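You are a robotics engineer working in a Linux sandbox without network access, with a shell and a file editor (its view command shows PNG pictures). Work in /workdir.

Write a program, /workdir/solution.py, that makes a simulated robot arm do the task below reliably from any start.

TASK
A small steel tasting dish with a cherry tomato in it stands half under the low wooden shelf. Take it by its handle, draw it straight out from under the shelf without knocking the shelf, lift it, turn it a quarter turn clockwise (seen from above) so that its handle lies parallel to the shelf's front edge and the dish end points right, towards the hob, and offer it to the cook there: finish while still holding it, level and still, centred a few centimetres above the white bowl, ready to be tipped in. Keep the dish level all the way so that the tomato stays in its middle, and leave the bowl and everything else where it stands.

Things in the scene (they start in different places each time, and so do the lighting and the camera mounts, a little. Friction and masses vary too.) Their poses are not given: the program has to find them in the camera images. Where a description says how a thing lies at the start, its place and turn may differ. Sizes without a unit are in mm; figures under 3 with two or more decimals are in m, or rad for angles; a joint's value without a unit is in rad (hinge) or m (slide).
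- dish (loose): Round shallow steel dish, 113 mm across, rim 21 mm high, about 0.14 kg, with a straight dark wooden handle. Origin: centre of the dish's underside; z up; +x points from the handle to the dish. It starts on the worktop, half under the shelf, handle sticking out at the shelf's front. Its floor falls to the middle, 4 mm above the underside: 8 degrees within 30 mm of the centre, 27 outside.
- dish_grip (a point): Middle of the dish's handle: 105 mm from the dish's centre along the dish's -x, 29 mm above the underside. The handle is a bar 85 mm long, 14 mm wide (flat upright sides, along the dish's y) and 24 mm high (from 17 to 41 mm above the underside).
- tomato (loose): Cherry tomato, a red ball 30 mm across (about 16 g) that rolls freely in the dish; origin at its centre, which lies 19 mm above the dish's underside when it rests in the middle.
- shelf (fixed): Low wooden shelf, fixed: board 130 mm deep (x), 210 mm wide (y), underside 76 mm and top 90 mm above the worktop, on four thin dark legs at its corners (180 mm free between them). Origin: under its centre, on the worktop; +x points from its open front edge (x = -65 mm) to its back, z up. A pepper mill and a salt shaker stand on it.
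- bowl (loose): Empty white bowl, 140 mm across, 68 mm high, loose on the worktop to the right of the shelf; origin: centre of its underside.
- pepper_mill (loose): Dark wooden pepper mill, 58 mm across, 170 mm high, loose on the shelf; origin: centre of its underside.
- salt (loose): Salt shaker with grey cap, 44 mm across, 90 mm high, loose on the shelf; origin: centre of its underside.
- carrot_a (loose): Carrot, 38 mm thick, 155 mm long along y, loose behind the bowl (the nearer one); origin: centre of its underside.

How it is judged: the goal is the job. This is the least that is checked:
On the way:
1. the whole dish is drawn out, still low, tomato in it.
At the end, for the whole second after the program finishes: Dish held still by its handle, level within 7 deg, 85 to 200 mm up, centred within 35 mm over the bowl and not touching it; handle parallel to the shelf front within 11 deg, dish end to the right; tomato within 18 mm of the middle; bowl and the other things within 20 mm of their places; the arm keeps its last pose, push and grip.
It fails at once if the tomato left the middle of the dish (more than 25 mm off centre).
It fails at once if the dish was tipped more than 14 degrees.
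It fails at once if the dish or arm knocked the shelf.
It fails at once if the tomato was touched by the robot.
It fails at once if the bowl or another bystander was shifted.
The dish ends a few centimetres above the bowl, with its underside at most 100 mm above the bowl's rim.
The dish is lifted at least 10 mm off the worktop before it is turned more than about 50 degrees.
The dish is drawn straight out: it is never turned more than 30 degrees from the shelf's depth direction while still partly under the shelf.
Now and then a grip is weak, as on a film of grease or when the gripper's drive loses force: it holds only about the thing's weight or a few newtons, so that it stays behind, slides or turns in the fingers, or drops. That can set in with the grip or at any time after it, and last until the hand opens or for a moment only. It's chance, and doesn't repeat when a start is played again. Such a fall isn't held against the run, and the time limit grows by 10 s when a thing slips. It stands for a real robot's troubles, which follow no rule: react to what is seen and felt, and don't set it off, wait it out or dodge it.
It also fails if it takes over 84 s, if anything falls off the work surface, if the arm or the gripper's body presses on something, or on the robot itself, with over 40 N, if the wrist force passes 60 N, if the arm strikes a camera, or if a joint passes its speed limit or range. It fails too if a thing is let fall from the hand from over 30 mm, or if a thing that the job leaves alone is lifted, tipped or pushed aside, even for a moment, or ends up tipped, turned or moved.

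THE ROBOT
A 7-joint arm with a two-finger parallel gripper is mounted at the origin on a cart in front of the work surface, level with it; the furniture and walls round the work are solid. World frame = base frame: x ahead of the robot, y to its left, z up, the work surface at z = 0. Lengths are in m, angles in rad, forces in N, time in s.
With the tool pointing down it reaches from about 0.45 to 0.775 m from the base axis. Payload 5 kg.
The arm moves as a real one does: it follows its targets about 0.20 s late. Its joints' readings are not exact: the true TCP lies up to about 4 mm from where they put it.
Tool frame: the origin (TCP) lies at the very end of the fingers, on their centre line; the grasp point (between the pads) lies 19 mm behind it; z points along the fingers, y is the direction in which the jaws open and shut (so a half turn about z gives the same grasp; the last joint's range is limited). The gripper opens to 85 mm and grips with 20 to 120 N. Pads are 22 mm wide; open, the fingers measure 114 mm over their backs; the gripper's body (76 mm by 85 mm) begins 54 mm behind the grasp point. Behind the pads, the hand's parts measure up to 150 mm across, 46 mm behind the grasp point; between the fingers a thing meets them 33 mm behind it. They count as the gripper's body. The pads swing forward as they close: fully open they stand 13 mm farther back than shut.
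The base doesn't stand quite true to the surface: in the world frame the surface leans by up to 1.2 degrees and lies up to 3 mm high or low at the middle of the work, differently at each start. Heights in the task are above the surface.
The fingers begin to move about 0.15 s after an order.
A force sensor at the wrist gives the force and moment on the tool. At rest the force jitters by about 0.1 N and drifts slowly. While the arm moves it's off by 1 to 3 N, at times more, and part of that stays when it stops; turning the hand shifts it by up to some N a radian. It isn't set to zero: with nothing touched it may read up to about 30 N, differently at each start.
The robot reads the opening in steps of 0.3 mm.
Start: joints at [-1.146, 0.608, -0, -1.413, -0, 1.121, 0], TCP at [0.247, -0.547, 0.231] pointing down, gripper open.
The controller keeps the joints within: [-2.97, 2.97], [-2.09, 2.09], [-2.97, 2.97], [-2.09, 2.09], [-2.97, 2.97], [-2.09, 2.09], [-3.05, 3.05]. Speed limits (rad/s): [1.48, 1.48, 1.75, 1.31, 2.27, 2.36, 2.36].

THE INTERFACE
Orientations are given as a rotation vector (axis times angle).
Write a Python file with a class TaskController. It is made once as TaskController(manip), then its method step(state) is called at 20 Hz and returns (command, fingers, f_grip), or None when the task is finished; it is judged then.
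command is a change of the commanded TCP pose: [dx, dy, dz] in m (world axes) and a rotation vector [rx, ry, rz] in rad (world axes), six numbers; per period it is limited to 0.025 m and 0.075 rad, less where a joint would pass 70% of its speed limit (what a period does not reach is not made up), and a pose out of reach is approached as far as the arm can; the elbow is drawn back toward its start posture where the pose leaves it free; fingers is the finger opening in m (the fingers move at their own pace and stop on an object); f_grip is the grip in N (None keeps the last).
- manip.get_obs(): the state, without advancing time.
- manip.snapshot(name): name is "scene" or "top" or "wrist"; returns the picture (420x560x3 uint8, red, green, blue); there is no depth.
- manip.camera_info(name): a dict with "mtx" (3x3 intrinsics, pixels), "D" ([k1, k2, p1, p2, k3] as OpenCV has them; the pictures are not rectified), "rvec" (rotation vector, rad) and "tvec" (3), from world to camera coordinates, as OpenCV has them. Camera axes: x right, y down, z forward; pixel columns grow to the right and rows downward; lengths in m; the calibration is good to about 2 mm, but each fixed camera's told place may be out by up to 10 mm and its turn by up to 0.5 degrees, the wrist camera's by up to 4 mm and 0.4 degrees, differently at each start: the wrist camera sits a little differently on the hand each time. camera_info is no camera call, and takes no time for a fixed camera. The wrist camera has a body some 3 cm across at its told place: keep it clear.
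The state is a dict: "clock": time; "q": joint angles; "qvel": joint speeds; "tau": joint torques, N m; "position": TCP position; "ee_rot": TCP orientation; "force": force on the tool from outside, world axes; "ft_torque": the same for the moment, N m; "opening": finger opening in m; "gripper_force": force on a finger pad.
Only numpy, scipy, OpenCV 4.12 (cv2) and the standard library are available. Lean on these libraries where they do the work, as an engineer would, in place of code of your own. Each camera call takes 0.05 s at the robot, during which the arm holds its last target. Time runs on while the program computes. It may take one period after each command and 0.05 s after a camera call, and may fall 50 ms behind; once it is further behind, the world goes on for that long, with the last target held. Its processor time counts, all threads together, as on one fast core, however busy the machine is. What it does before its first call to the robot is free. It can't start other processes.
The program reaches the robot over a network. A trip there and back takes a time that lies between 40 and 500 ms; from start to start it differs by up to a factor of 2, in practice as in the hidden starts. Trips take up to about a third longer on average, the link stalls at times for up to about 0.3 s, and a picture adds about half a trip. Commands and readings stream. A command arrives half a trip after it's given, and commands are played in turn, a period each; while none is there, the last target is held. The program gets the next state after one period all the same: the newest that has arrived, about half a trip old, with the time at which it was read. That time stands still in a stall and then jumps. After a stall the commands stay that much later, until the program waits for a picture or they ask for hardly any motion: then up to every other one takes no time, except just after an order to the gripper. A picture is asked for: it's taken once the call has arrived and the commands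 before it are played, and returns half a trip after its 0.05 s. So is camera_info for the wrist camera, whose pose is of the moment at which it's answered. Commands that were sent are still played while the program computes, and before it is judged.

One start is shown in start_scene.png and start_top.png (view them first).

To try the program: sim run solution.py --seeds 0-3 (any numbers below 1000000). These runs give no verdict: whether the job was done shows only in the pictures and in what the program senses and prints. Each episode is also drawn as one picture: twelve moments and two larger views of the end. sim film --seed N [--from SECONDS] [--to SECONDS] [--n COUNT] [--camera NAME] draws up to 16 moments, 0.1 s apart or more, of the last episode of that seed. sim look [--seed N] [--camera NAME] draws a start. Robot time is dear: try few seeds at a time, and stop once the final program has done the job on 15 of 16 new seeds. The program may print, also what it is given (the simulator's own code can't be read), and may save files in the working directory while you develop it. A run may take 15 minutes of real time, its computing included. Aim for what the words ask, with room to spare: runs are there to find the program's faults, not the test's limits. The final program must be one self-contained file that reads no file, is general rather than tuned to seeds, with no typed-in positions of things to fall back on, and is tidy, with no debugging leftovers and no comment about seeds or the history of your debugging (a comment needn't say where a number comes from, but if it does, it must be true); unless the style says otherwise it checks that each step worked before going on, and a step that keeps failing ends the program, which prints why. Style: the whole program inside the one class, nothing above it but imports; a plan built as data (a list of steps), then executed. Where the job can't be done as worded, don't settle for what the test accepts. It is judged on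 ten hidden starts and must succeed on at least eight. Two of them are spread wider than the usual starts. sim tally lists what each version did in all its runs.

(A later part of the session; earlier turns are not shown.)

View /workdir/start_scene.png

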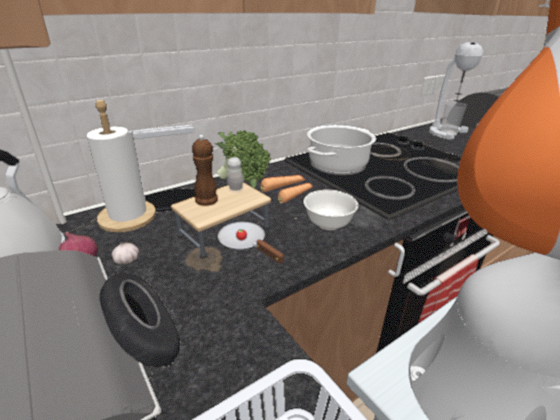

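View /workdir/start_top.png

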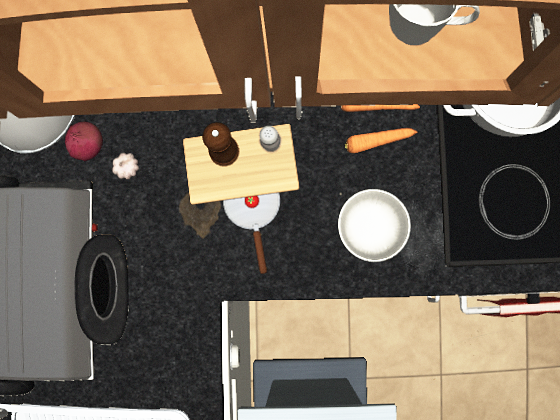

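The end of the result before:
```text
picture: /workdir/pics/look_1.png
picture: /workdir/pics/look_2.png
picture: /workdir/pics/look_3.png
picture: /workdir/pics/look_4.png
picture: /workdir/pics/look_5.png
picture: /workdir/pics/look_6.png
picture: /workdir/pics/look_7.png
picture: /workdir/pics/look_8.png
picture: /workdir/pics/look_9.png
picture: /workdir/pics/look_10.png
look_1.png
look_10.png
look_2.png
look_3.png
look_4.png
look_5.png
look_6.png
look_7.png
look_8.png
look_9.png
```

```bash
cd /workdir; cat > mont.py <<'E'
import cv2,sys,numpy as np
out,nc=sys.argv[1],int(sys.argv[2]); ims=[cv2.imread(f) for f in sys.argv[3:]]
print([i.shape for i in ims])
while len(ims)%nc: ims.append(ims[0]*0)
cv2.imwrite(out,np.vstack([np.hstack(ims[i:i+nc]) for i in range(0,len(ims),nc)]))
E
python3 mont.py m.png 3 pics/look_{1,2,3,4,5,6,7,8,9}.png
```

View /workdir/m.png

```text
[(420, 560, 3), (420, 560, 3), (420, 560, 3), (420, 560, 3), (420, 560, 3), (420, 560, 3), (420, 560, 3), (420, 560, 3), (420, 560, 3)]
```

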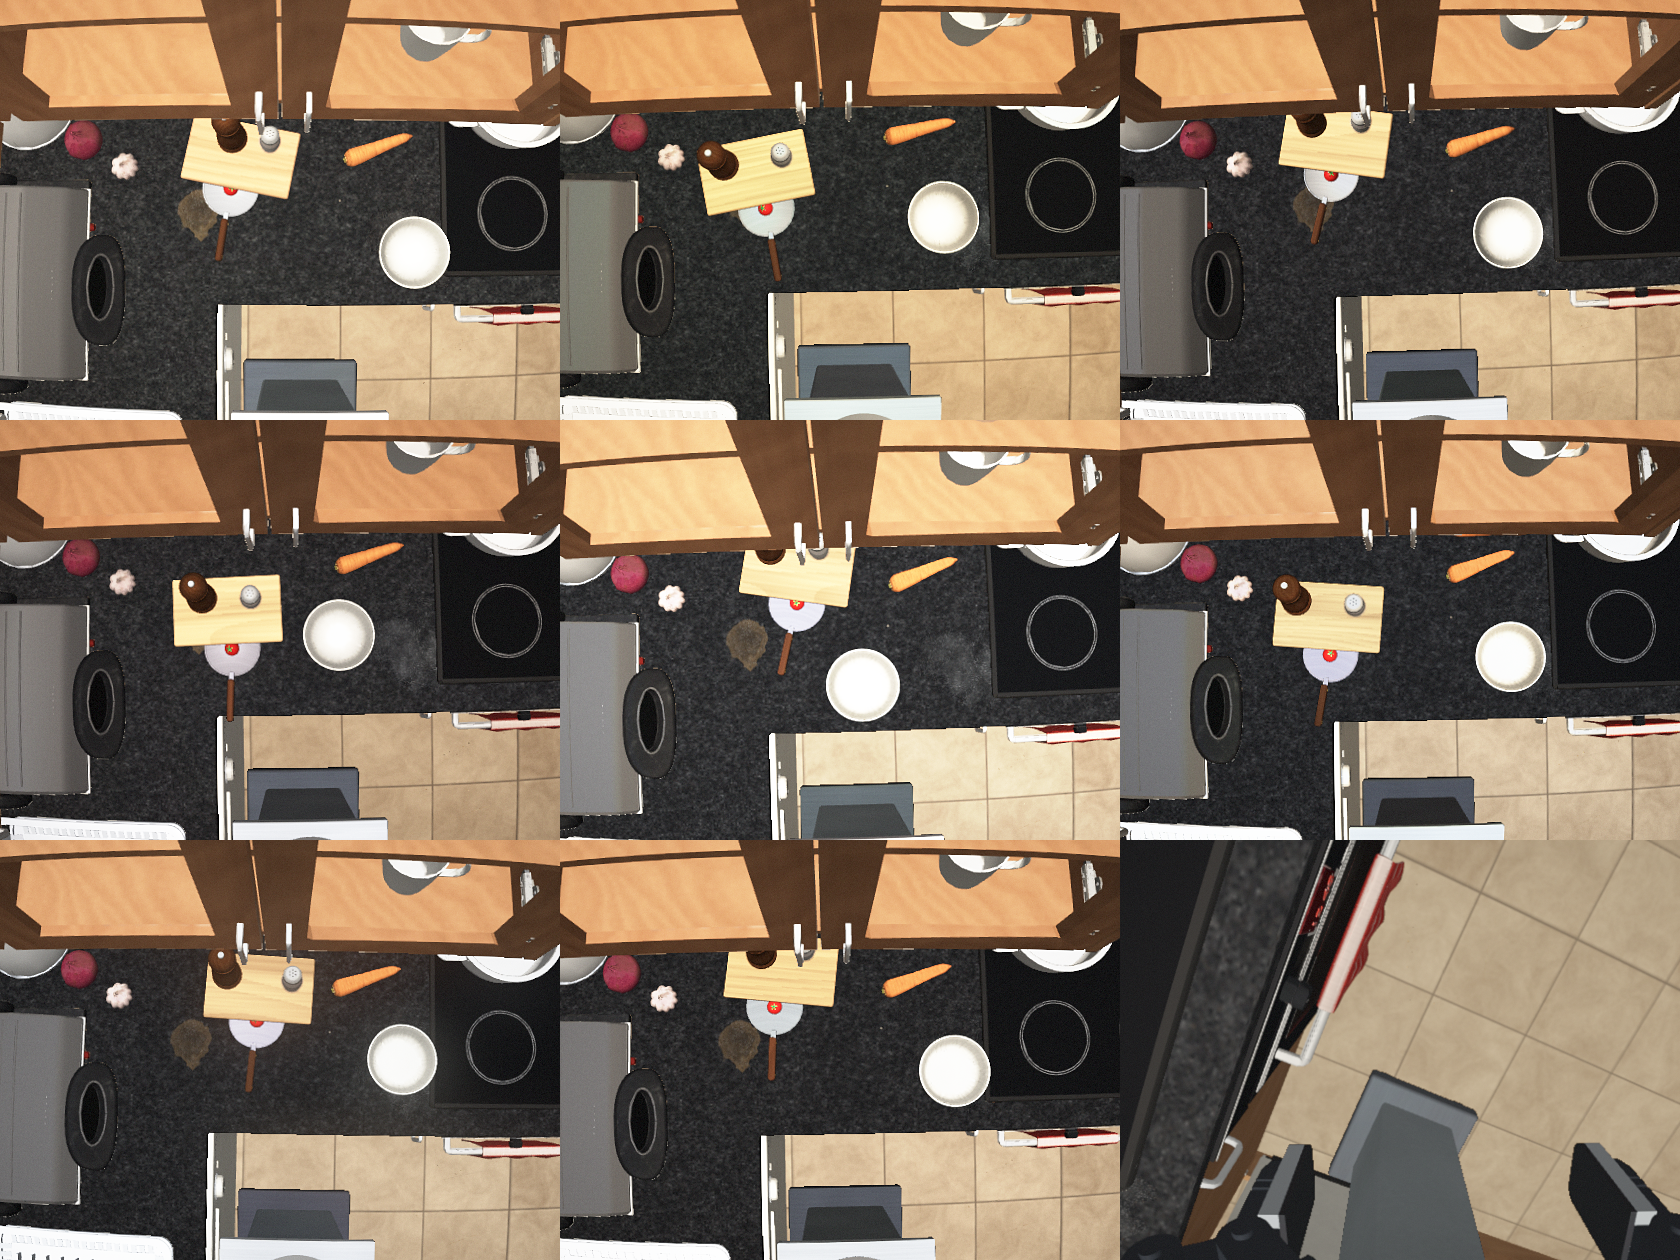

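```bash
cd /workdir; mkdir -p d; cat > probe.py <<'E'
import numpy as np, cv2, pickle, time
from scipy.spatial.transform import Rotation as R
class TaskController:
    def __init__(s,m):
        s.m=m; s.n=0
    def step(s,st):
        np.set_printoptions(precision=4,suppress=True)
        if s.n==0:
            print(st)
            out={}
            for c in ['top','scene','wrist']:
                i=s.m.camera_info(c); im=s.m.snapshot(c); out[c]=(i,im)
                Rm=R.from_rotvec(np.ravel(i['rvec'])).as_matrix(); p=-Rm.T@np.ravel(i['tvec'])
                print(c,i,p,Rm.T,s.m.get_obs()['clock'])
            Rt=R.from_rotvec(st['ee_rot']).as_matrix()
            print(Rt,Rt.T@(p-st['position']),Rt.T@Rm.T)
            pickle.dump(out,open('d/probe_%d.pkl'%(time.time()*1000),'wb'))
        s.n+=1
        if s.n>3: return None
        return np.zeros(6),0.085,None
E
sim run probe.py --seeds 0; ls d pics
```

View /workdir/pics/look_10.png

```text
seed 0: ran (2.13 s)
  peaks (forces smoothed over 0.04 s; joint_speed as a share of its limit): {'wrist_N': 0.04, 'joint_speed': 0.0}
  printed:
    {'clock': 0.0, 'q': array([-1.146 ,  0.6078,  0.    , -1.4132,  0.    ,  1.1206,  0.    ]), 'qvel': array([-0.0032, -0.0015, -0.0025, -0.0001,  0.0011,  0.0049,  0.0007]), 'tau': array([ -0.2862, -57.8787,  -0.6354,  24.0805,  -0.6683,  -0.0271,
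             0.0602]), 'position': array([ 0.2473, -0.5467,  0.2313]), 'ee_rot': array([-2.6398,  1.7032,  0.    ]), 'force': array([ 2.4691,  4.733 , -7.9271]), 'ft_torque': array([ 0.1478, -0.0115,  0.036 ]), 'gripper_force': 0.0, 'opening': 0.085272}
    top {'mtx': array([[691.0489,   0.    , 283.9816],
           [  0.    , 691.0489, 210.0673],
           [  0.    ,   0.    ,   1.    ]]), 'D': array([-0.2854,  0.    ,  0.    ,  0.    ,  0.    ]), 'rvec': array([ 2.1625, -2.164 ,  0.1027]), 'tvec': array([0.0551, 0.5615, 1.3415])} [0.4187 0.0417 1.3932] [[-0.0002 -0.9946  0.1042]
     [-1.      0.0012  0.0095]
     [-0.0096 -0.1042 -0.9945]] 0.1417
    scene {'mtx': array([[352.4332,   0.    , 279.9041],
           [  0.    , 352.4332, 210.3074],
           [  0.    ,   0.    ,   1.    ]]), 'D': array([-0.0263,  0.    ,  0.    ,  0.    ,  0.    ]), 'rvec': array([ 1.0384, -2.148 ,  1.2013]), 'tvec': array([0.3333, 0.2647, 0.5199])} [-0.0571  0.4413  0.5035] [[-0.6056 -0.3874  0.6952]
     [-0.7951  0.3317 -0.5078]
     [-0.0339 -0.8602 -0.5088]] 0.3167
    wrist {'mtx': array([[448.3248,   0.    , 279.1261],
           [  0.    , 448.3248, 209.9114],
           [  0.    ,   0.    ,   1.    ]]), 'D': array([-0.0377,  0.    ,  0.    ,  0.    ,  0.    ]), 'rvec': array([-0.6394,  2.9673,  0.482 ]), 'tvec': array([0.0134, 0.5273, 0.5707])} [ 0.2929 -0.6148  0.3743] [[-0.9112 -0.3906 -0.131 ]
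     [-0.4119  0.8644  0.2883]
     [ 0.0006  0.3167 -0.9485]] 0.5833
    [[ 0.4121 -0.9111  0.    ]
     [-0.9111 -0.4121  0.    ]
     [-0.     -0.     -1.    ]] [ 0.0809 -0.0134 -0.143 ] [[-0.0002 -0.9485 -0.3167]
     [ 1.     -0.0004  0.0005]
     [-0.0006 -0.3167  0.9485]]
seed 0 drawn, picture: /workdir/pics/film_1_0.png
1 run
d:
probe_1799218030167.pkl

pics:
film_1_0.png
look_1.png
look_10.png
look_2.png
look_3.png
look_4.png
look_5.png
look_6.png
look_7.png
look_8.png
look_9.png
```

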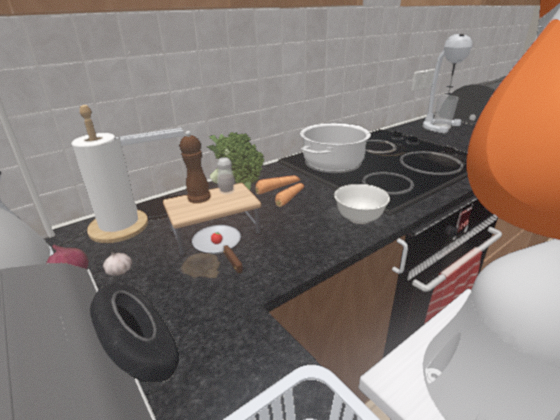

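```bash
cd /workdir; sed -i 's/^\(\s*\)print(.*/\1pass/' probe.py; sim run probe.py --seeds 1-5 | grep ran; ls d; for s in $(seq 8 31); do sim look --seed $s --camera top >/dev/null; done; python3 - <<'E'
import cv2,numpy as np
ims=[cv2.imread(f'pics/look_{i}.png')[90:330,130:480] for i in range(11,35)]
cv2.imwrite('m.png',np.vstack([np.hstack(ims[i:i+5]) for i in range(0,20,5)]+[np.hstack(ims[20:]+[ims[0]*0])]))
E
```

View /workdir/m.png

```text
seed 1: ran (2.04 s)
seed 2: ran (2.15 s)
seed 3: ran (2.39 s)
seed 4: ran (2.09 s)
seed 5: ran (2.06 s)
probe_1799218030167.pkl
probe_1799218124225.pkl
probe_1799218124328.pkl
probe_1799218124386.pkl
probe_1799218124955.pkl
probe_1799218129356.pkl
```

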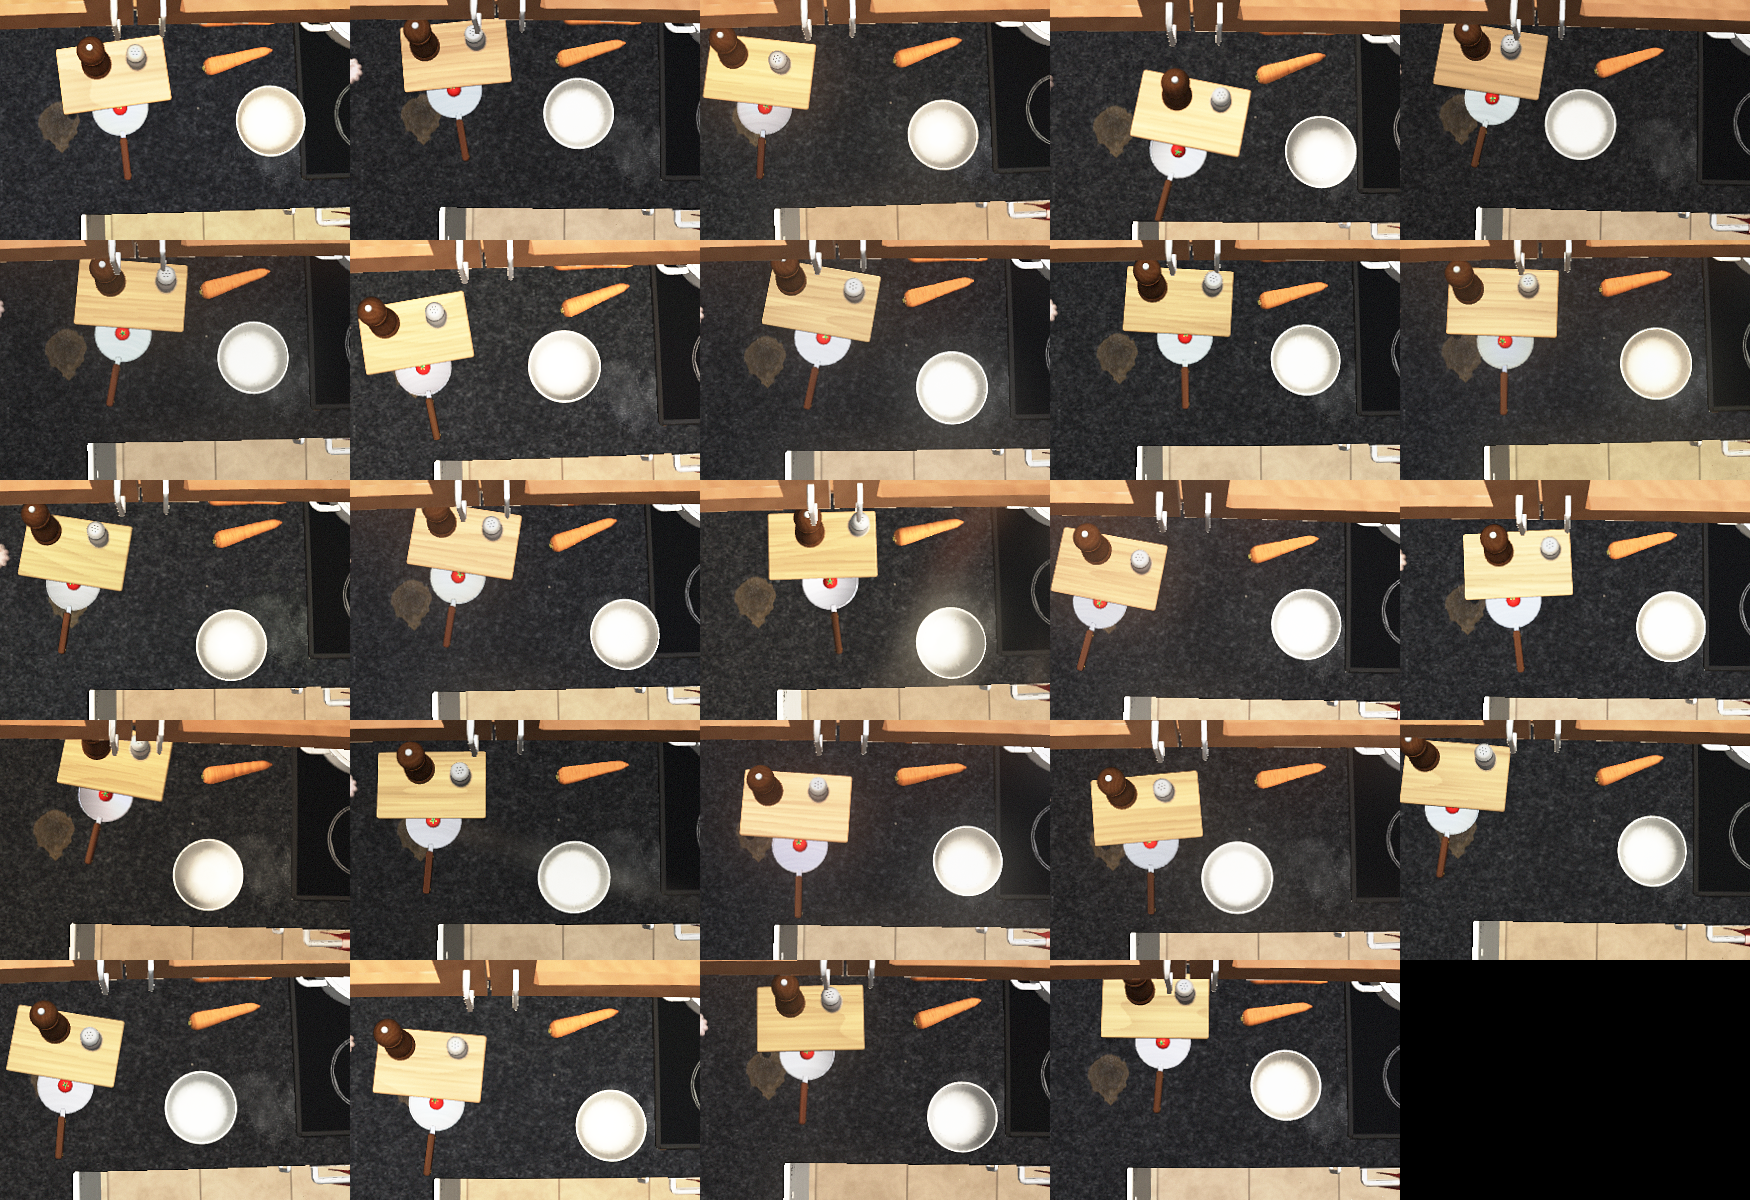

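```bash
cd /workdir; cat > rect.py <<'E'
import cv2,numpy as np,pickle,glob
def ortho(i,im,z,x0=.3,x1=.8,y0=-.35,y1=.35,r=.00125):
    X,Y=np.meshgrid(np.arange(x1,x0,-r),np.arange(y1,y0,-r),indexing='ij')
    P=np.stack([X,Y,X*0+z],-1).reshape(-1,3)
    uv=cv2.projectPoints(P,i['rvec'],i['tvec'],i['mtx'],i['D'])[0].reshape(*X.shape,2).astype('f4')
    return cv2.remap(im[...,::-1],uv[...,0],uv[...,1],1)
o=[]
for f in sorted(glob.glob('d/probe*')):
    d=pickle.load(open(f,'rb')); a=ortho(*d['top'],.03).copy()
    for x in np.arange(.3,.81,.1): cv2.line(a,(0,int((.8-x)/.00125)),(600,int((.8-x)/.00125)),(0,255,0))
    for y in np.arange(-.3,.31,.1): cv2.line(a,(int((.35-y)/.00125),0),(int((.35-y)/.00125),500),(0,255,0))
    cv2.circle(a,(280,640),int(.41/.00125),(0,0,255));cv2.circle(a,(280,640),int(.45/.00125),(255,0,255))
    o.append(a)
cv2.imwrite('m.png',np.vstack([np.hstack(o[:3]),np.hstack(o[3:6])]))
d=pickle.load(open(sorted(glob.glob('d/probe*'))[0],'rb'))
cv2.imwrite('m2.png',np.hstack([cv2.resize(d['scene'][1][:210,:,::-1],None,fx=2,fy=2),d['top'][1][...,::-1]]))
E
python3 rect.py
```

View /workdir/m.png

View /workdir/pics/film_1_0.png

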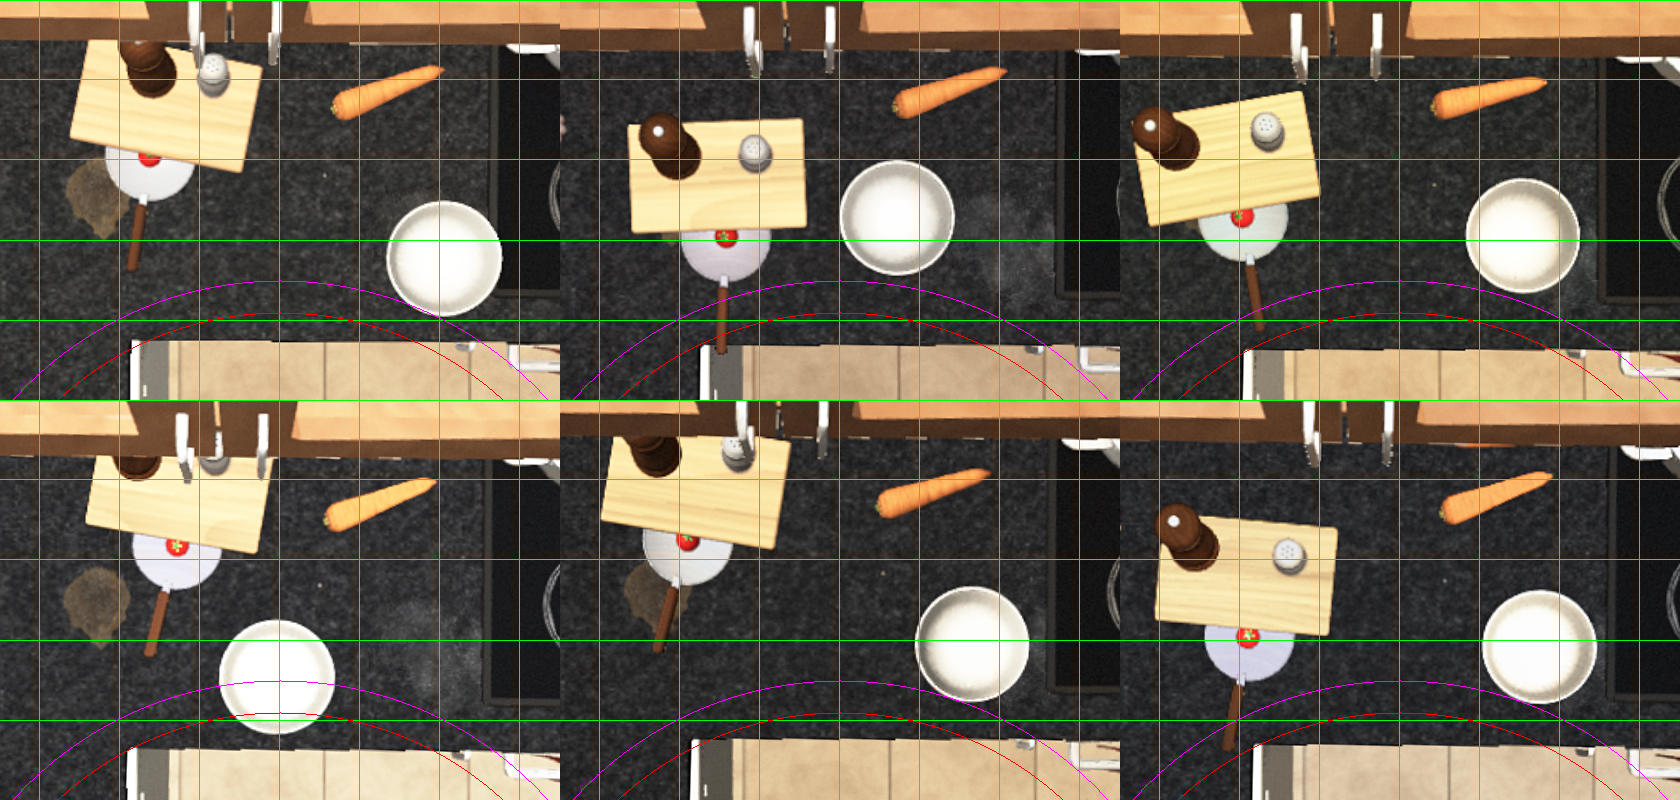

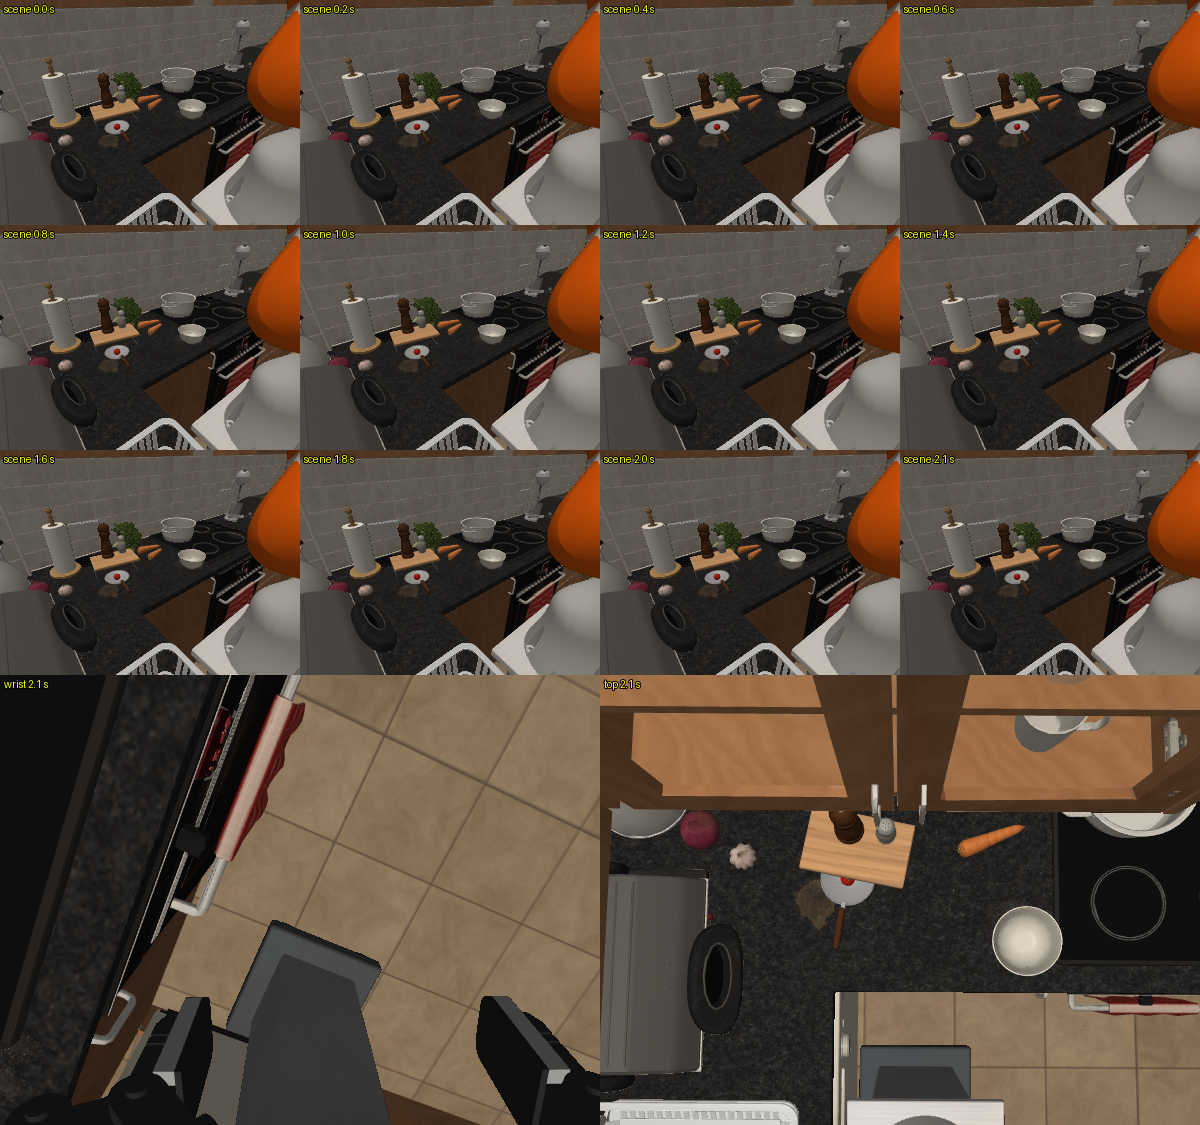

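```bash
cd /workdir; for s in $(seq 32 79); do sim look --seed $s --camera top >/dev/null; done; ls pics | wc -l
```

View /workdir/m2.png

```text
88
```

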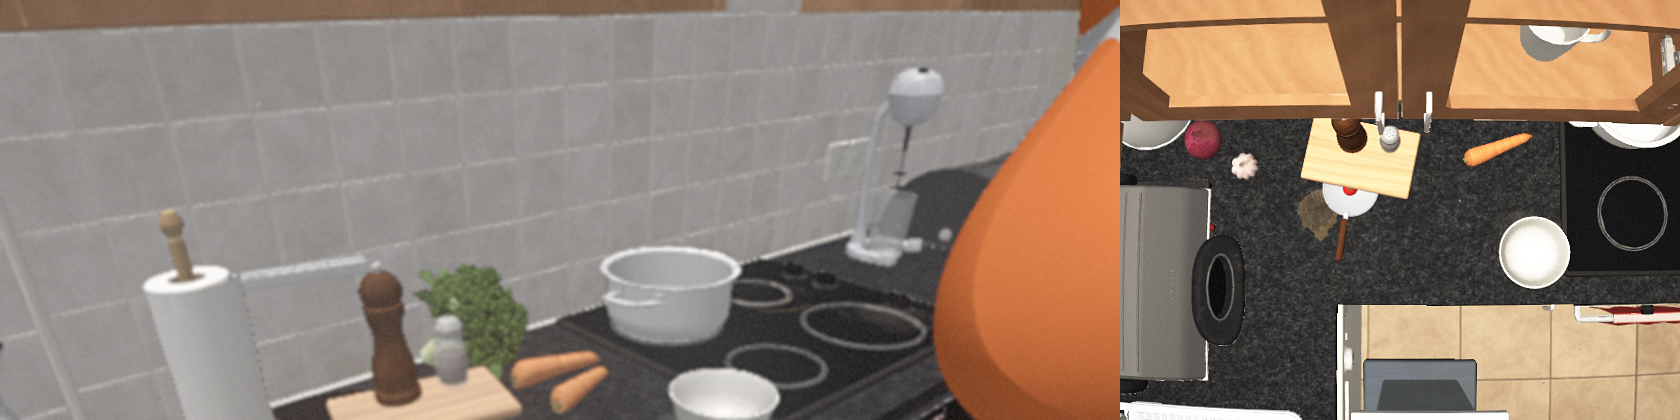

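```bash
cd /workdir; python3 - <<'E'
import cv2,numpy as np,pickle,glob
d=pickle.load(open(sorted(glob.glob('d/probe*'))[0],'rb'))
def ray(c,u,v):
    i=d[c][0];R=cv2.Rodrigues(i['rvec'])[0];p=-R.T@i['tvec']
    n=cv2.undistortPoints(np.array([[[u,v]]],'f8'),i['mtx'],i['D']).ravel()
    return p,R.T@np.r_[n,1]
for su in [(20,15),(150,12.5),(300,8.5)]:
  for tu in [(280,120),(309,132)]:
    p,a=ray('scene',*su);q,b=ray('top',*tu)
    t=np.linalg.solve(np.c_[a,-b][[0,2]],(q-p)[[0,2]]);print(su,tu,p+t[0]*a,q+t[1]*b)
for nm,su,tu in [('knob',(115,295),(97,288))]:
    p,a=ray('scene',*su);q,b=ray('top',*tu)
    t=np.linalg.lstsq(np.c_[a,-b],(q-p),rcond=None)[0];print(nm,p+t[0]*a,q+t[1]*b); p,a=ray('top',124,288); print(p+a*(t[1]))
E
```

```text
(20, 15) (280, 120) [0.6307928  0.39337364 0.50597279] [0.6307928  0.05541709 0.50597279]
(20, 15) (309, 132) [0.61456512 0.39450361 0.50591485] [0.61456512 0.0173709  0.50591485]
(150, 12.5) (280, 120) [0.63245699 0.19986203 0.49901159] [0.63245699 0.05552461 0.49901159]
(150, 12.5) (309, 132) [0.61606545 0.20560092 0.4991187 ] [0.61606545 0.01718445 0.4991187 ]
(300, 8.5) (280, 120) [ 0.63396053 -0.14111581  0.49272234] [0.63396053 0.05562174 0.49272234]
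(300, 8.5) (309, 132) [ 0.61742048 -0.12717594  0.49298072] [0.61742048 0.01701605 0.49298072]
knob [0.40815951 0.41362863 0.13572062] [0.40503284 0.40259261 0.13259517]
[0.40593007 0.35035901 0.13218953]
```

```bash
cd /workdir; cat > solution.py <<'E'
from types import SimpleNamespace

import cv2
import numpy as np
from scipy.ndimage import gaussian_filter1d, map_coordinates
from scipy.optimize import least_squares
from scipy.spatial.transform import Rotation


class TaskController:
    """Draws the tasting dish from under the shelf and offers it above the bowl."""

    DT = 0.05
    DISH_RADIUS, DISH_RIM = 0.0565, 0.021
    HANDLE_SPAN, HANDLE_WIDTH, HANDLE_TOP = (0.0625, 0.1475), 0.014, 0.041
    SHELF_WIDTH, SHELF_DEPTH, SHELF_TOP = 0.210, 0.130, 0.090
    BOWL_RADIUS, BOWL_RIM = 0.070, 0.068
    WORK_CENTRE, WORK_SIZE = (0.58, 0.0), (0.50, 0.80)

    class StepFailed(Exception):
        """A step did not have its intended result."""

    def __init__(self, manip):
        self.manip = manip

    # ------------------------------------------------------------------ geometry

    @staticmethod
    def heading(angle):
        return np.stack([np.cos(angle), np.sin(angle)], axis=-1)

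    # ------------------------------------------------------------------ vision

    def photograph(self, name):
        info = self.manip.camera_info(name)
        rotation = Rotation.from_rotvec(np.ravel(info["rvec"]))
        return SimpleNamespace(image=self.manip.snapshot(name).astype(np.float32), info=info,
                               eye=-rotation.inv().apply(np.ravel(info["tvec"])))

    @staticmethod
    def colours(view, xy, height):
        """The colours that a view shows at the points xy of a level plane; NaN outside the picture."""
        points = np.insert(np.reshape(xy, (-1, 2)), 2, height, axis=1)
        info = view.info
        pixels = cv2.projectPoints(points, info["rvec"], info["tvec"], info["mtx"], info["D"])[0]
        pixels = pixels.reshape(np.shape(xy)).astype(np.float32)
        return cv2.remap(view.image, pixels, None, cv2.INTER_LINEAR, borderValue=(np.nan,) * 3)

    @staticmethod
    def grid(centre, size, pitch):
        axes = [c + np.arange(-s / 2, s / 2 + pitch / 2, pitch) for c, s in zip(centre, size)]
        return np.stack(np.meshgrid(*axes, indexing="ij"), axis=-1)

    @staticmethod
    def whiteness(rgb):
        return np.clip(2 * rgb.min(axis=-1) - rgb.max(axis=-1), 0, None)

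    @staticmethod
    def brownness(rgb):
        return np.clip((rgb[..., 0] - rgb[..., 1]) / (rgb[..., 0] + rgb[..., 1] + 20), 0, 0.25)

    @staticmethod
    def woodiness(rgb):
        return np.clip(np.minimum(rgb[..., 0] - rgb[..., 2], rgb[..., 1] - 80), 0, 40) / 40

    def edges(self, view, height, feature, starts, directions, span):
        """On each of some short lines, the point where a feature falls most steeply, if it does fall."""
        steps = np.linspace(-span, span, 61)
        lines = starts[:, None] + directions[:, None] * steps[:, None]
        profile = feature(self.colours(view, lines, height))
        seen = np.isfinite(profile).all(axis=1)
        profile = np.nan_to_num(profile)
        steepest = gaussian_filter1d(profile, 2, axis=1, order=1).argmin(axis=1)
        contrast = profile.max(axis=1) - profile[:, -8:].mean(axis=1)
        good = seen & (contrast > 0.3 * contrast.max()) & (steepest > 0) & (steepest < len(steps) - 1)
        return lines[np.arange(len(lines)), steepest][good]

    def fit_rim(self, view, centre, radius, height, angles, span):
        """The place (x, y, z) of a bright, level rim of known radius, and the share of it that was seen."""
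        rays, circle = self.heading(angles), np.r_[centre, radius]
        tolerance = 1.5 * (view.eye[2] - height) / view.info["mtx"][0, 0]
        for reach in (span, span / 2):
            points = self.edges(view, height, self.whiteness, circle[:2] + circle[2] * rays, rays, reach)
            if len(points) < 10:
                return np.r_[centre, height], 0.0
            fit = least_squares(lambda c: np.linalg.norm(points - c[:2], axis=1) - c[2], circle,
                                loss="cauchy", f_scale=tolerance / 2, x_scale=0.01)
            circle = fit.x
        seen = np.r_[circle[:2], height]
        return seen, circle[2], np.sum(np.abs(fit.fun) < tolerance) / len(angles)

    def find_disc(self, view, centre, size, radius, height, pitch, facing=None):
        """Roughly where a bright disc lies on a dark ground; only its half towards `facing` if that is given."""
        plane = self.grid(centre, np.add(size, 2.5 * radius), pitch)
        white = np.nan_to_num(self.whiteness(self.colours(view, plane, height)))
        offsets = self.grid((0, 0), (2 * pitch * round(1.25 * radius / pitch),) * 2, pitch)
        distance = np.linalg.norm(offsets, axis=-1) / radius
        wanted = np.ones_like(distance) if facing is None else offsets @ facing > 0.3 * radius
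        inside = wanted * (distance > 0.6) * (distance < 1.0)
        outside = wanted * (distance > 1.0) * (distance < 1.25)
        kernel = (inside / inside.sum() - 2 * outside / outside.sum()).astype(np.float32)
        score = cv2.matchTemplate(white.astype(np.float32), kernel, cv2.TM_CCORR)
        best = np.add(np.unravel_index(score.argmax(), score.shape), len(kernel) // 2)
        return plane[tuple(best)]

    def find_handle(self, view, centre, height, yaw):
        """The yaw of the dish from its brown handle, and how well that stands out."""
        yaws = yaw + np.radians(np.arange(-40, 40.1, 0.25))
        radii = np.linspace(self.HANDLE_SPAN[0] + 0.008, self.HANDLE_SPAN[1] - 0.008, 25)
        along, across = self.heading(yaws)[:, None], self.heading(yaws + np.pi / 2)[:, None]
        score = np.zeros(len(yaws))
        for side, weight in ((-1.7, -1), (-1.3, -1), (-0.7, 1), (-0.3, 1), (0.3, 1), (0.7, 1), (1.3, -1), (1.7, -1)):
            points = centre - along * radii[:, None] + across * side * self.HANDLE_WIDTH / 2
            score += weight * np.nan_to_num(self.brownness(self.colours(view, points, height))).mean(axis=1) / 4
        score = gaussian_filter1d(score, 3)
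        return yaws[score.argmax()], score.max()

    def find_shelves(self, view):
        """The middle of the front edge and the yaw of each wooden board of the shelf's size."""
        pitch = 0.002
        plane = self.grid(self.WORK_CENTRE, self.WORK_SIZE, pitch)
        wood = np.uint8(self.woodiness(self.colours(view, plane, self.SHELF_TOP)) > 0.6)
        wood = cv2.morphologyEx(wood, cv2.MORPH_OPEN, np.ones((5, 5), np.uint8))
        for contour in cv2.findContours(wood, cv2.RETR_EXTERNAL, cv2.CHAIN_APPROX_SIMPLE)[0]:
            corners = plane[0, 0] + pitch * cv2.boxPoints(cv2.minAreaRect(contour))[:, ::-1]
            sides = sorted(zip(corners, np.roll(corners, 1, axis=0)), key=lambda s: np.linalg.norm(s[0] - s[1]))
            depth, width = (np.linalg.norm(a - b) for a, b in (sides[0], sides[3]))
            if abs(width - self.SHELF_WIDTH) > 0.02 or not 0.04 < depth < self.SHELF_DEPTH + 0.02:
                continue
            right, left = sorted(min(sides[2:], key=lambda s: s[0][0] + s[1][0]), key=lambda p: p[1])
            outward = np.array([right[1] - left[1], left[0] - right[0]]) / width
            starts = np.linspace(right, left, 60)[3:-3]
            points = self.edges(view, self.SHELF_TOP, self.woodiness, starts, np.tile(outward, (len(starts), 1)), 0.012)
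            if len(points) < 20:
                continue
            dx, dy, x, y = cv2.fitLine(np.float32(points * 1000), cv2.DIST_HUBER, 0, 0.01, 0.001).ravel()
            on_edge, along = np.array([x, y]) / 1000, np.array([dx, dy]) * np.sign(dy)
            yield SimpleNamespace(front=on_edge + along * (((left + right) / 2 - on_edge) @ along),
                                  yaw=np.arctan2(-along[0], along[1]))
E
cat > t1.py <<'E'
import cv2,numpy as np,pickle,glob,time
from solution import *
info=pickle.load(open(sorted(glob.glob('d/probe*'))[0],'rb'))['top'][0]
class M:
    def camera_info(s,n): return info
    def snapshot(s,n): return s.im
m=M();c=TaskController(m);rows=[]
for k,i in enumerate(list(range(1,9))+list(range(11,83))):
    m.im=cv2.imread(f'pics/look_{i}.png')[...,::-1]; t=time.time()
    v=c.photograph('top'); sh=list(c.find_shelves(v))
    if len(sh)!=1: print(k,'shelves',len(sh)); continue
    s=sh[0]; out=-c.heading(s.yaw)
    d=c.find_disc(v,s.front,(.08,.1),.0565,.021,.002,out)
    d,r,q=c.fit_rim(v,d,.0565,.021,s.yaw+np.pi+np.radians(np.linspace(-70,70,60)),.01)
    y,hq=c.find_handle(v,d[:2],.041,s.yaw)
    b=c.find_disc(v,s.front+.33*c.heading(s.yaw-np.pi/2)+[-.03,0],(.35,.4),.07,.068,.004)
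    b,br,bq=c.fit_rim(v,b,.07,.068,np.linspace(0,6.2,80),.01)
    R=np.array([c.heading(s.yaw),c.heading(s.yaw+np.pi/2)])
    row=np.r_[s.front*1e3,np.degrees(s.yaw),R@(d[:2]-s.front)*1e3,r*1e3,q*100,np.degrees(y-s.yaw),hq*100,b[:2]*1e3,R@(b[:2]-s.front)*1e3,br*1e3,bq*100,(time.time()-t)*1e3]
    rows.append(row); print(k,' '.join('%6.1f'%x for x in row))
rows=np.array(rows)
for f in (np.min,np.mean,np.max): print('  ',' '.join('%6.1f'%x for x in f(rows,0)))
E
python3 t1.py
```

```text
0  596.9  151.2  -11.4    7.0   13.5   56.4   93.3    3.0   19.4  475.8 -197.8  -49.6 -366.1   70.0  100.0  162.3
1 shelves 2
2 shelves 2
3 shelves 2
4 shelves 2
5 shelves 2
6 shelves 2
7 shelves 2
8 shelves 2
9  619.4  143.3    5.6    6.1   12.3   56.2   93.3    5.0   21.5  571.7  -89.2  -70.2 -226.7   69.3  100.0  119.4
10 shelves 2
11 shelves 2
12 shelves 2
13 shelves 2
14 shelves 2
15 shelves 2
16 shelves 2
17 shelves 2
18 shelves 2
19 shelves 2
20  597.0  114.1    1.5    2.3  -11.2   55.7   91.7    6.2   17.3  475.5 -132.1 -127.9 -242.9   68.7  100.0  136.8
21 shelves 2
22 shelves 2
23 shelves 2
24 shelves 2
25 shelves 2
26 shelves 2
27 shelves 2
28  558.2  236.7   -9.4   -4.5   -3.8   57.4   93.3    6.0   19.2  505.4  -35.0   -7.6 -276.7   70.2  100.0  109.8
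29 shelves 2
30  612.3  139.0    1.1    6.6   10.8   55.7   91.7   -4.0   20.0  486.8 -154.3 -131.1 -290.8   68.8  100.0  112.1
31 shelves 2
32 shelves 2
33 shelves 2
34 shelves 2
35 shelves 2
36 shelves 2
37  571.6  131.2    3.6    1.2   -0.6   56.2   93.3   -4.5   19.6  522.3  -46.8  -60.3 -174.6   69.3  100.0  109.6
38 shelves 2
39 shelves 2
40 shelves 2
41 shelves 2
42 shelves 2
43 shelves 2
44 shelves 2
45 shelves 2
46  658.2  151.5    3.3    9.6  -11.9   56.7   91.7    3.7   19.3  524.0 -137.0 -150.4 -280.5   69.9  100.0  111.4
47 shelves 2
48 shelves 2
49  548.1  168.7    1.2    5.3  -13.6   56.6   93.3    6.0   17.3  537.7  -54.3  -15.0 -222.7   69.5  100.0  120.7
50 shelves 2
51 shelves 2
52 shelves 2
53 shelves 2
54 shelves 2
55 shelves 2
56 shelves 2
57 shelves 2
58 shelves 2
59 shelves 2
60 shelves 2
61 shelves 2
62 shelves 2
63  621.1  183.0   -0.4   -1.7   -8.5   55.8   91.7   -2.0   17.8  488.2 -111.8 -130.8 -295.8   68.8  100.0  153.3
64 shelves 2
65 shelves 2
66 shelves 2
67 shelves 2
68 shelves 2
69 shelves 2
70 shelves 2
71  558.2  226.4    2.0   -1.8  -13.0   56.0   91.7   -2.8   16.7  533.9 -164.7  -37.9 -390.0   69.1  100.0  105.7
72 shelves 2
73 shelves 2
74 shelves 2
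75 shelves 2
76 shelves 2
77 shelves 2
78 shelves 2
79  560.9  177.8  -12.1   -4.5  -10.2   56.3   93.3   -1.0   16.3  518.6 -175.5   33.0 -354.3   69.8  100.0  148.3
    548.1  114.1  -12.1   -4.5  -13.6   55.7   91.7   -4.5   16.3  475.5 -197.8 -150.4 -390.0   68.7  100.0  105.7
    591.1  165.7   -1.4    2.3   -3.3   56.3   92.6    1.4   18.6  512.7 -118.0  -68.0 -283.7   69.4  100.0  126.3
    658.2  236.7    5.6    9.6   13.5   57.4   93.3    6.2   21.5  571.7  -35.0   33.0 -174.6   70.2  100.0  162.3
```

```bash
cd /workdir; python3 - <<'E'
s=open('t1.py').read()
s=s.replace("""    if len(sh)!=1: print(k,'shelves',len(sh)); continue
    s=sh[0];""","""    oth=[(np.round(s.front,2)) for s in sh if not .45<s.front[0]<.72]; sh=[s for s in sh if .45<s.front[0]<.72]
    if k<4: print(oth)
    if len(sh)!=1: print(k,'shelves',len(sh)); continue
    s=sh[0];""")
open('t1.py','w').write(s)
E
python3 t1.py
```

```text
[]
0  596.9  151.2  -11.4    7.0   13.5   56.4   93.3    3.0   19.4  475.8 -197.8  -49.6 -366.1   70.0  100.0  119.9
[array([0.78, 0.3 ])]
1  565.1  212.8   11.2    1.3   -1.4   56.8   91.7   -0.3   19.8  544.6 -137.7  -88.1 -339.9   69.9  100.0  110.7
[array([0.77, 0.3 ])]
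2  630.3  195.9   -8.0    4.0    7.5   55.4   91.7   -4.5   16.0  514.4 -146.1  -67.4 -354.7   68.8  100.0  111.5
[array([0.77, 0.29])]
3  528.8  160.6    2.9   -2.1   -1.7   55.9   93.3   -3.7   20.9  549.1  -50.9    9.8 -212.3   69.4  100.0  109.5
4  613.2  151.6   -8.2    4.3   -0.4   56.6   93.3   -3.2   19.7  452.4   19.1 -140.4 -154.0   70.6  100.0  109.0
5  519.0  204.4   -4.0   -4.1   -2.1   55.7   91.7   -4.8   18.5  506.7 -151.3   12.7 -355.7   68.7  100.0  110.4
6  612.1  107.0   -4.1   11.3    4.8   56.5   93.3   -1.5   15.5  539.9 -174.4  -52.0 -285.8   68.9  100.0  110.2
7  649.1  182.4   -5.6    0.7   13.4   57.2   91.7    4.5   20.4  517.9 -159.8  -97.0 -353.3   70.1  100.0  112.0
8  580.1  124.4    7.8    7.7   -1.9   55.9   93.3   -0.8   21.6  556.8 -171.5  -63.0 -290.1   69.0  100.0  110.8
9  619.4  143.3    5.6    6.1   12.3   56.2   93.3    5.0   21.5  571.7  -89.2  -70.2 -226.7   69.3  100.0  108.0
10  587.3  245.4   -6.9    3.6   -8.9   56.0   93.3    5.2   18.5  529.8 -117.1  -13.8 -366.8   68.3  100.0  111.4
11  505.6   93.7  -11.1   -3.2   13.1   57.4   93.3   -4.2   19.1  496.6 -170.9   42.1 -261.3   70.1  100.0  110.5
12  610.1  187.0   -9.3    0.2   -6.5   55.9   93.3   -3.5   18.7  550.5    4.2  -29.2 -190.1   68.8  100.0  110.7
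13  617.3  104.4   -4.4   -1.7   13.0   57.3   95.0   -5.5   18.8  563.2 -137.1  -35.3 -245.0   70.3  100.0  114.7
14  544.3  214.9    9.7    4.3    2.3   57.0   93.3    2.8   19.3  546.2  -61.5  -44.5 -272.8   70.4  100.0  117.3
15  607.9  129.4  -10.1    4.4  -10.7   57.8   93.3   -1.5   17.8  504.9 -134.3  -55.3 -277.7   70.6  100.0  116.1
16  606.4  108.0   -3.4    4.7  -13.4   55.8   91.7    4.5   20.5  558.6 -142.3  -32.9 -252.6   69.0  100.0  116.6
17  602.2  157.2   -2.1   -0.2   -3.7   57.2   93.3    1.8   17.9  551.7 -143.0  -39.6 -301.8   70.3  100.0  117.3
18  588.7  217.8   -9.3    9.0    2.2   55.5   93.3    1.5   19.8  470.9  -93.8  -65.7 -326.5   68.8  100.0  117.4
19  610.0  141.5   -9.0   -0.6    7.0   55.4   93.3    0.7   19.5  491.3 -179.3  -67.2 -335.3   68.7  100.0  118.4
20  597.0  114.1    1.5    2.3  -11.2   55.7   91.7    6.2   17.3  475.5 -132.1 -127.9 -242.9   68.7  100.0  121.6
21  554.5  250.1  -10.9    4.2   15.7   55.8   91.7   -3.7   16.3  511.4 -142.7   31.7 -393.8   68.7  100.0  111.4
22  560.8  121.9    2.7    3.1   15.1   55.7   95.0    4.2   20.3  506.5 -171.5  -67.8 -290.6   68.9  100.0  105.5
23  648.7  141.9  -10.7    4.0   12.6   55.0   91.7   -2.2   18.7  491.6  -48.8 -119.0 -216.6   68.4  100.0  146.2
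24  598.1  195.0   -0.1    4.7    2.5   56.8   93.3   -4.0   20.2  486.7  -79.8 -110.8 -275.1   70.0  100.0  116.9
25  557.8  171.4   -4.2   -3.8   -7.3   56.3   93.3    4.0   15.9  517.7 -165.2  -15.1 -338.7   68.4  100.0  120.2
26  553.1  160.4    5.1    7.8    1.2   56.4   93.3   -3.7   16.7  485.8   -8.6  -81.9 -162.4   69.4  100.0  116.2
27  620.0  252.8   -5.5    8.6   10.3   55.4   93.3   -2.2   18.7  537.1 -135.2  -45.6 -394.2   68.4  100.0  117.3
28  558.2  236.7   -9.4   -4.5   -3.8   57.4   93.3    6.0   19.2  505.4  -35.0   -7.6 -276.7   70.2  100.0  117.6
29  522.1  203.7   -5.5   -2.9  -13.4   56.2   93.3   -0.8   20.1  469.8 -151.8  -18.0 -358.9   69.3  100.0  112.4
30  612.3  139.0    1.1    6.6   10.8   55.7   91.7   -4.0   20.0  486.8 -154.3 -131.1 -290.8   68.8  100.0  113.1
31  637.0  150.5   -1.2    4.4  -12.3   55.7   93.3   -3.0   19.7  548.4 -103.3  -83.3 -255.6   69.0  100.0  120.5
32  601.2  139.0   -4.0    5.6   14.9   56.0   91.7    2.5   20.2  501.0  -17.9  -89.1 -163.5   69.5  100.0  105.4
33  558.7  172.8   -5.2    3.8   -4.2   55.7   93.3    0.8   18.5  495.5 -200.2  -29.1 -377.2   69.9  100.0  118.2
34  602.2  231.2    5.0    4.8    9.4   57.2   93.3    5.3   16.6  559.0 -156.4  -76.9 -382.3   69.8  100.0  116.0
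35  541.7  212.3    9.9   -2.2  -14.7   57.0   93.3    5.0   16.2  513.9 -160.0  -91.2 -362.1   69.6  100.0  111.8
36  533.7  125.4   -1.8    4.6    0.6   55.9   93.3    4.2   18.5  503.4 -170.6  -21.0 -296.8   69.7  100.0  112.8
37  571.6  131.2    3.6    1.2   -0.6   56.2   93.3   -4.5   19.6  522.3  -46.8  -60.3 -174.6   69.3  100.0  110.9
38  523.6  134.1    2.9    8.5  -14.1   57.3   93.3    0.0   16.9  459.5  -80.1  -74.7 -210.7   70.6  100.0  126.3
39  611.7  100.0   -3.6    5.0    8.1   56.0   93.3   -3.0   20.9  545.3 -167.3  -49.4 -271.0   69.5  100.0  130.2
40  575.0  124.6  -11.3    4.3   12.4   56.4   93.3   -2.0   17.3  512.4 -175.5   -2.3 -306.5   70.6  100.0  109.0
41  528.3  203.5    6.9    7.2   -2.8   56.3   93.3    2.0   19.8  536.5  -42.9  -21.5 -245.6   69.5  100.0  109.4
42  613.8  234.9    2.8   -3.3   14.5   56.8   93.3    3.7   16.2  479.8  -72.3 -148.6 -300.4   69.7  100.0  117.8
43  541.9  116.1    8.9    6.3   -7.3   56.4   93.3   -2.2   21.0  508.6  -78.6  -63.1 -187.2   69.3  100.0  114.6
44  536.8  176.2   11.3   -1.7   10.5   56.0   91.7   -1.5   20.1  537.1 -114.6  -56.9 -285.1   69.8  100.0  129.0
45  550.6   74.9    8.1    2.4    9.0   55.7   95.0    1.0   21.0  478.2 -177.2 -107.2 -239.4   69.2  100.0  147.2
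46  658.2  151.5    3.3    9.6  -11.9   56.7   91.7    3.7   19.3  524.0 -137.0 -150.4 -280.5   69.9  100.0  120.9
47  527.1  225.1   -7.4   10.2   -5.7   56.9   95.0    4.8   18.2  548.1 -203.8   76.2 -422.6   70.7  100.0  145.4
48  511.0  155.3    5.8    4.0   11.8   55.3   93.3    0.5   20.3  520.7 -101.6  -16.4 -256.6   69.0  100.0  130.6
49  548.1  168.7    1.2    5.3  -13.6   56.6   93.3    6.0   17.3  537.7  -54.3  -15.0 -222.7   69.5  100.0  133.5
50  549.2  204.6    9.9   -1.0    4.6   55.5   91.7    1.3   20.7  513.7  -56.3  -79.7 -250.9   68.9  100.0  139.6
51  622.6  180.7   -7.7    8.5   -7.1   57.1   93.3    3.5   19.6  562.6  -62.7  -26.8 -249.3   70.0  100.0  123.9
52  590.2  146.4  -10.9    4.4   14.7   56.7   91.7   -4.8   18.3  492.3  -60.4  -56.9 -221.6   69.0  100.0  116.7
53  574.1  140.3    9.1   -4.1    4.5   56.0   91.7    2.0   20.1  515.2 -204.8 -112.7 -331.5   69.6  100.0  112.8
54  606.5  196.8    1.5   -2.8    0.3   56.3   93.3   -3.5   16.9  544.4    7.6  -66.9 -187.5   68.8  100.0  104.7
55  635.1  189.9   -5.3    1.7   10.1   56.9   93.3    6.0   19.6  478.9 -107.9 -128.1 -310.9   69.7  100.0   97.9
56  608.4  121.8    6.4    4.5   -6.8   56.0   91.7   -1.0   20.2  472.6 -126.3 -162.7 -231.4   68.6  100.0  106.7
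57  549.9  184.7   -3.7   -0.2   -9.9   56.0   93.3    2.8   20.8  526.8 -104.6   -4.5 -290.2   69.9  100.0  112.3
58  601.3  150.7   -7.3    8.7   -9.1   56.1   93.3   -3.2   16.7  530.6 -169.1  -29.4 -326.3   68.5  100.0   94.9
59  596.0  145.9   -1.8   -1.5   -7.8   56.4   93.3    5.8   19.3  488.6 -165.5  -97.6 -314.7   68.8  100.0  120.4
60  563.7  124.7   10.6    8.8    1.1   57.0   91.7    5.5   18.3  507.6  -56.4  -88.5 -167.7   70.4  100.0  107.7
61  583.0  192.7    5.8    2.5   15.4   56.6   93.3    5.5   20.8  563.1  -81.4  -47.2 -270.8   70.3  100.0  110.2
62  607.4  156.4   -5.0    5.3   13.7   56.1   91.7    4.8   20.3  507.2  -95.4  -78.1 -259.5   70.0  100.0  113.8
63  621.1  183.0   -0.4   -1.7   -8.5   55.8   91.7   -2.0   17.8  488.2 -111.8 -130.8 -295.8   68.8  100.0  123.0
64  516.4  170.8   -4.3    7.8  -12.2   55.8   93.3    1.8   20.2  497.4  -70.9   -0.7 -242.4   69.8  100.0  114.4
65  524.9  194.9   -5.8    9.4    4.6   56.3   93.3   -4.5   20.8  473.1  -15.9  -30.0 -215.0   69.4  100.0  107.0
66  537.4   97.4    3.2    3.0   10.8   55.3   93.3   -0.5   21.7  490.3 -160.8  -61.5 -255.2   68.7  100.0  111.6
67  601.8   73.6   -5.2    5.5   -0.7   55.8   93.3   -1.5   20.6  500.2 -148.0  -81.1 -230.0   68.9  100.0  118.7
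68  534.2  176.9    1.5    9.6    7.1   56.0   93.3    0.8   16.0  477.6 -172.1  -65.8 -347.4   68.8  100.0  114.7
69  628.2  184.3    5.8    3.3    9.4   55.9   91.7   -0.5   17.5  482.3  -45.4 -168.3 -213.8   69.0  100.0  114.0
70  530.1  191.0    9.5    6.9    0.7   56.4   91.7   -5.2   14.9  483.4 -133.0  -99.7 -311.8   68.7  100.0  110.3
71  558.2  226.4    2.0   -1.8  -13.0   56.0   91.7   -2.8   16.7  533.9 -164.7  -37.9 -390.0   69.1  100.0  111.5
72  631.8  140.8   -9.7    6.8   -3.4   55.9   93.3   -4.0   18.2  560.8 -164.9  -18.5 -313.3   68.6  100.0  113.7
73  588.3  123.1   10.4   -1.6  -12.8   56.4   91.7   -3.2   20.4  548.5 -170.0  -92.3 -281.0   68.7  100.0  103.3
74  537.7   71.5    4.0    3.3    1.4   57.3   93.3    3.0   20.6  474.1 -135.0  -77.8 -201.7   70.3  100.0  112.6
75  599.7  196.9    3.7    8.8    9.2   56.2   93.3    5.8   20.0  503.4  -38.0 -111.4 -228.2   68.6  100.0  108.9
76  544.0  164.5    4.6   -0.3   -5.6   57.3   93.3    5.8   20.6  558.9  -89.9   -5.7 -254.7   70.0  100.0  114.3
77  584.6  207.8   -4.0    1.2   -2.3   55.5   93.3   -3.7   20.0  519.4  -58.8  -46.5 -270.5   68.5  100.0  114.7
78  619.3  172.9    7.0    1.1    2.1   56.4   91.7   -1.5   18.6  535.8  -54.4 -110.6 -215.4   70.0  100.0  108.7
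79  560.9  177.8  -12.1   -4.5  -10.2   56.3   93.3   -1.0   16.3  518.6 -175.5   33.0 -354.3   69.8  100.0  105.1
    505.6   71.5  -12.1   -4.5  -14.7   55.0   91.7   -5.5   14.9  452.4 -204.8 -168.3 -422.6   68.3  100.0   94.9
    579.4  164.2   -0.7    3.2    0.9   56.3   92.9    0.4   19.0  514.4 -113.9  -60.1 -278.5   69.4  100.0  115.5
    658.2  252.8   11.3   11.3   15.7   57.8   95.0    6.2   21.7  571.7   19.1   76.2 -154.0   70.7  100.0  147.2
```

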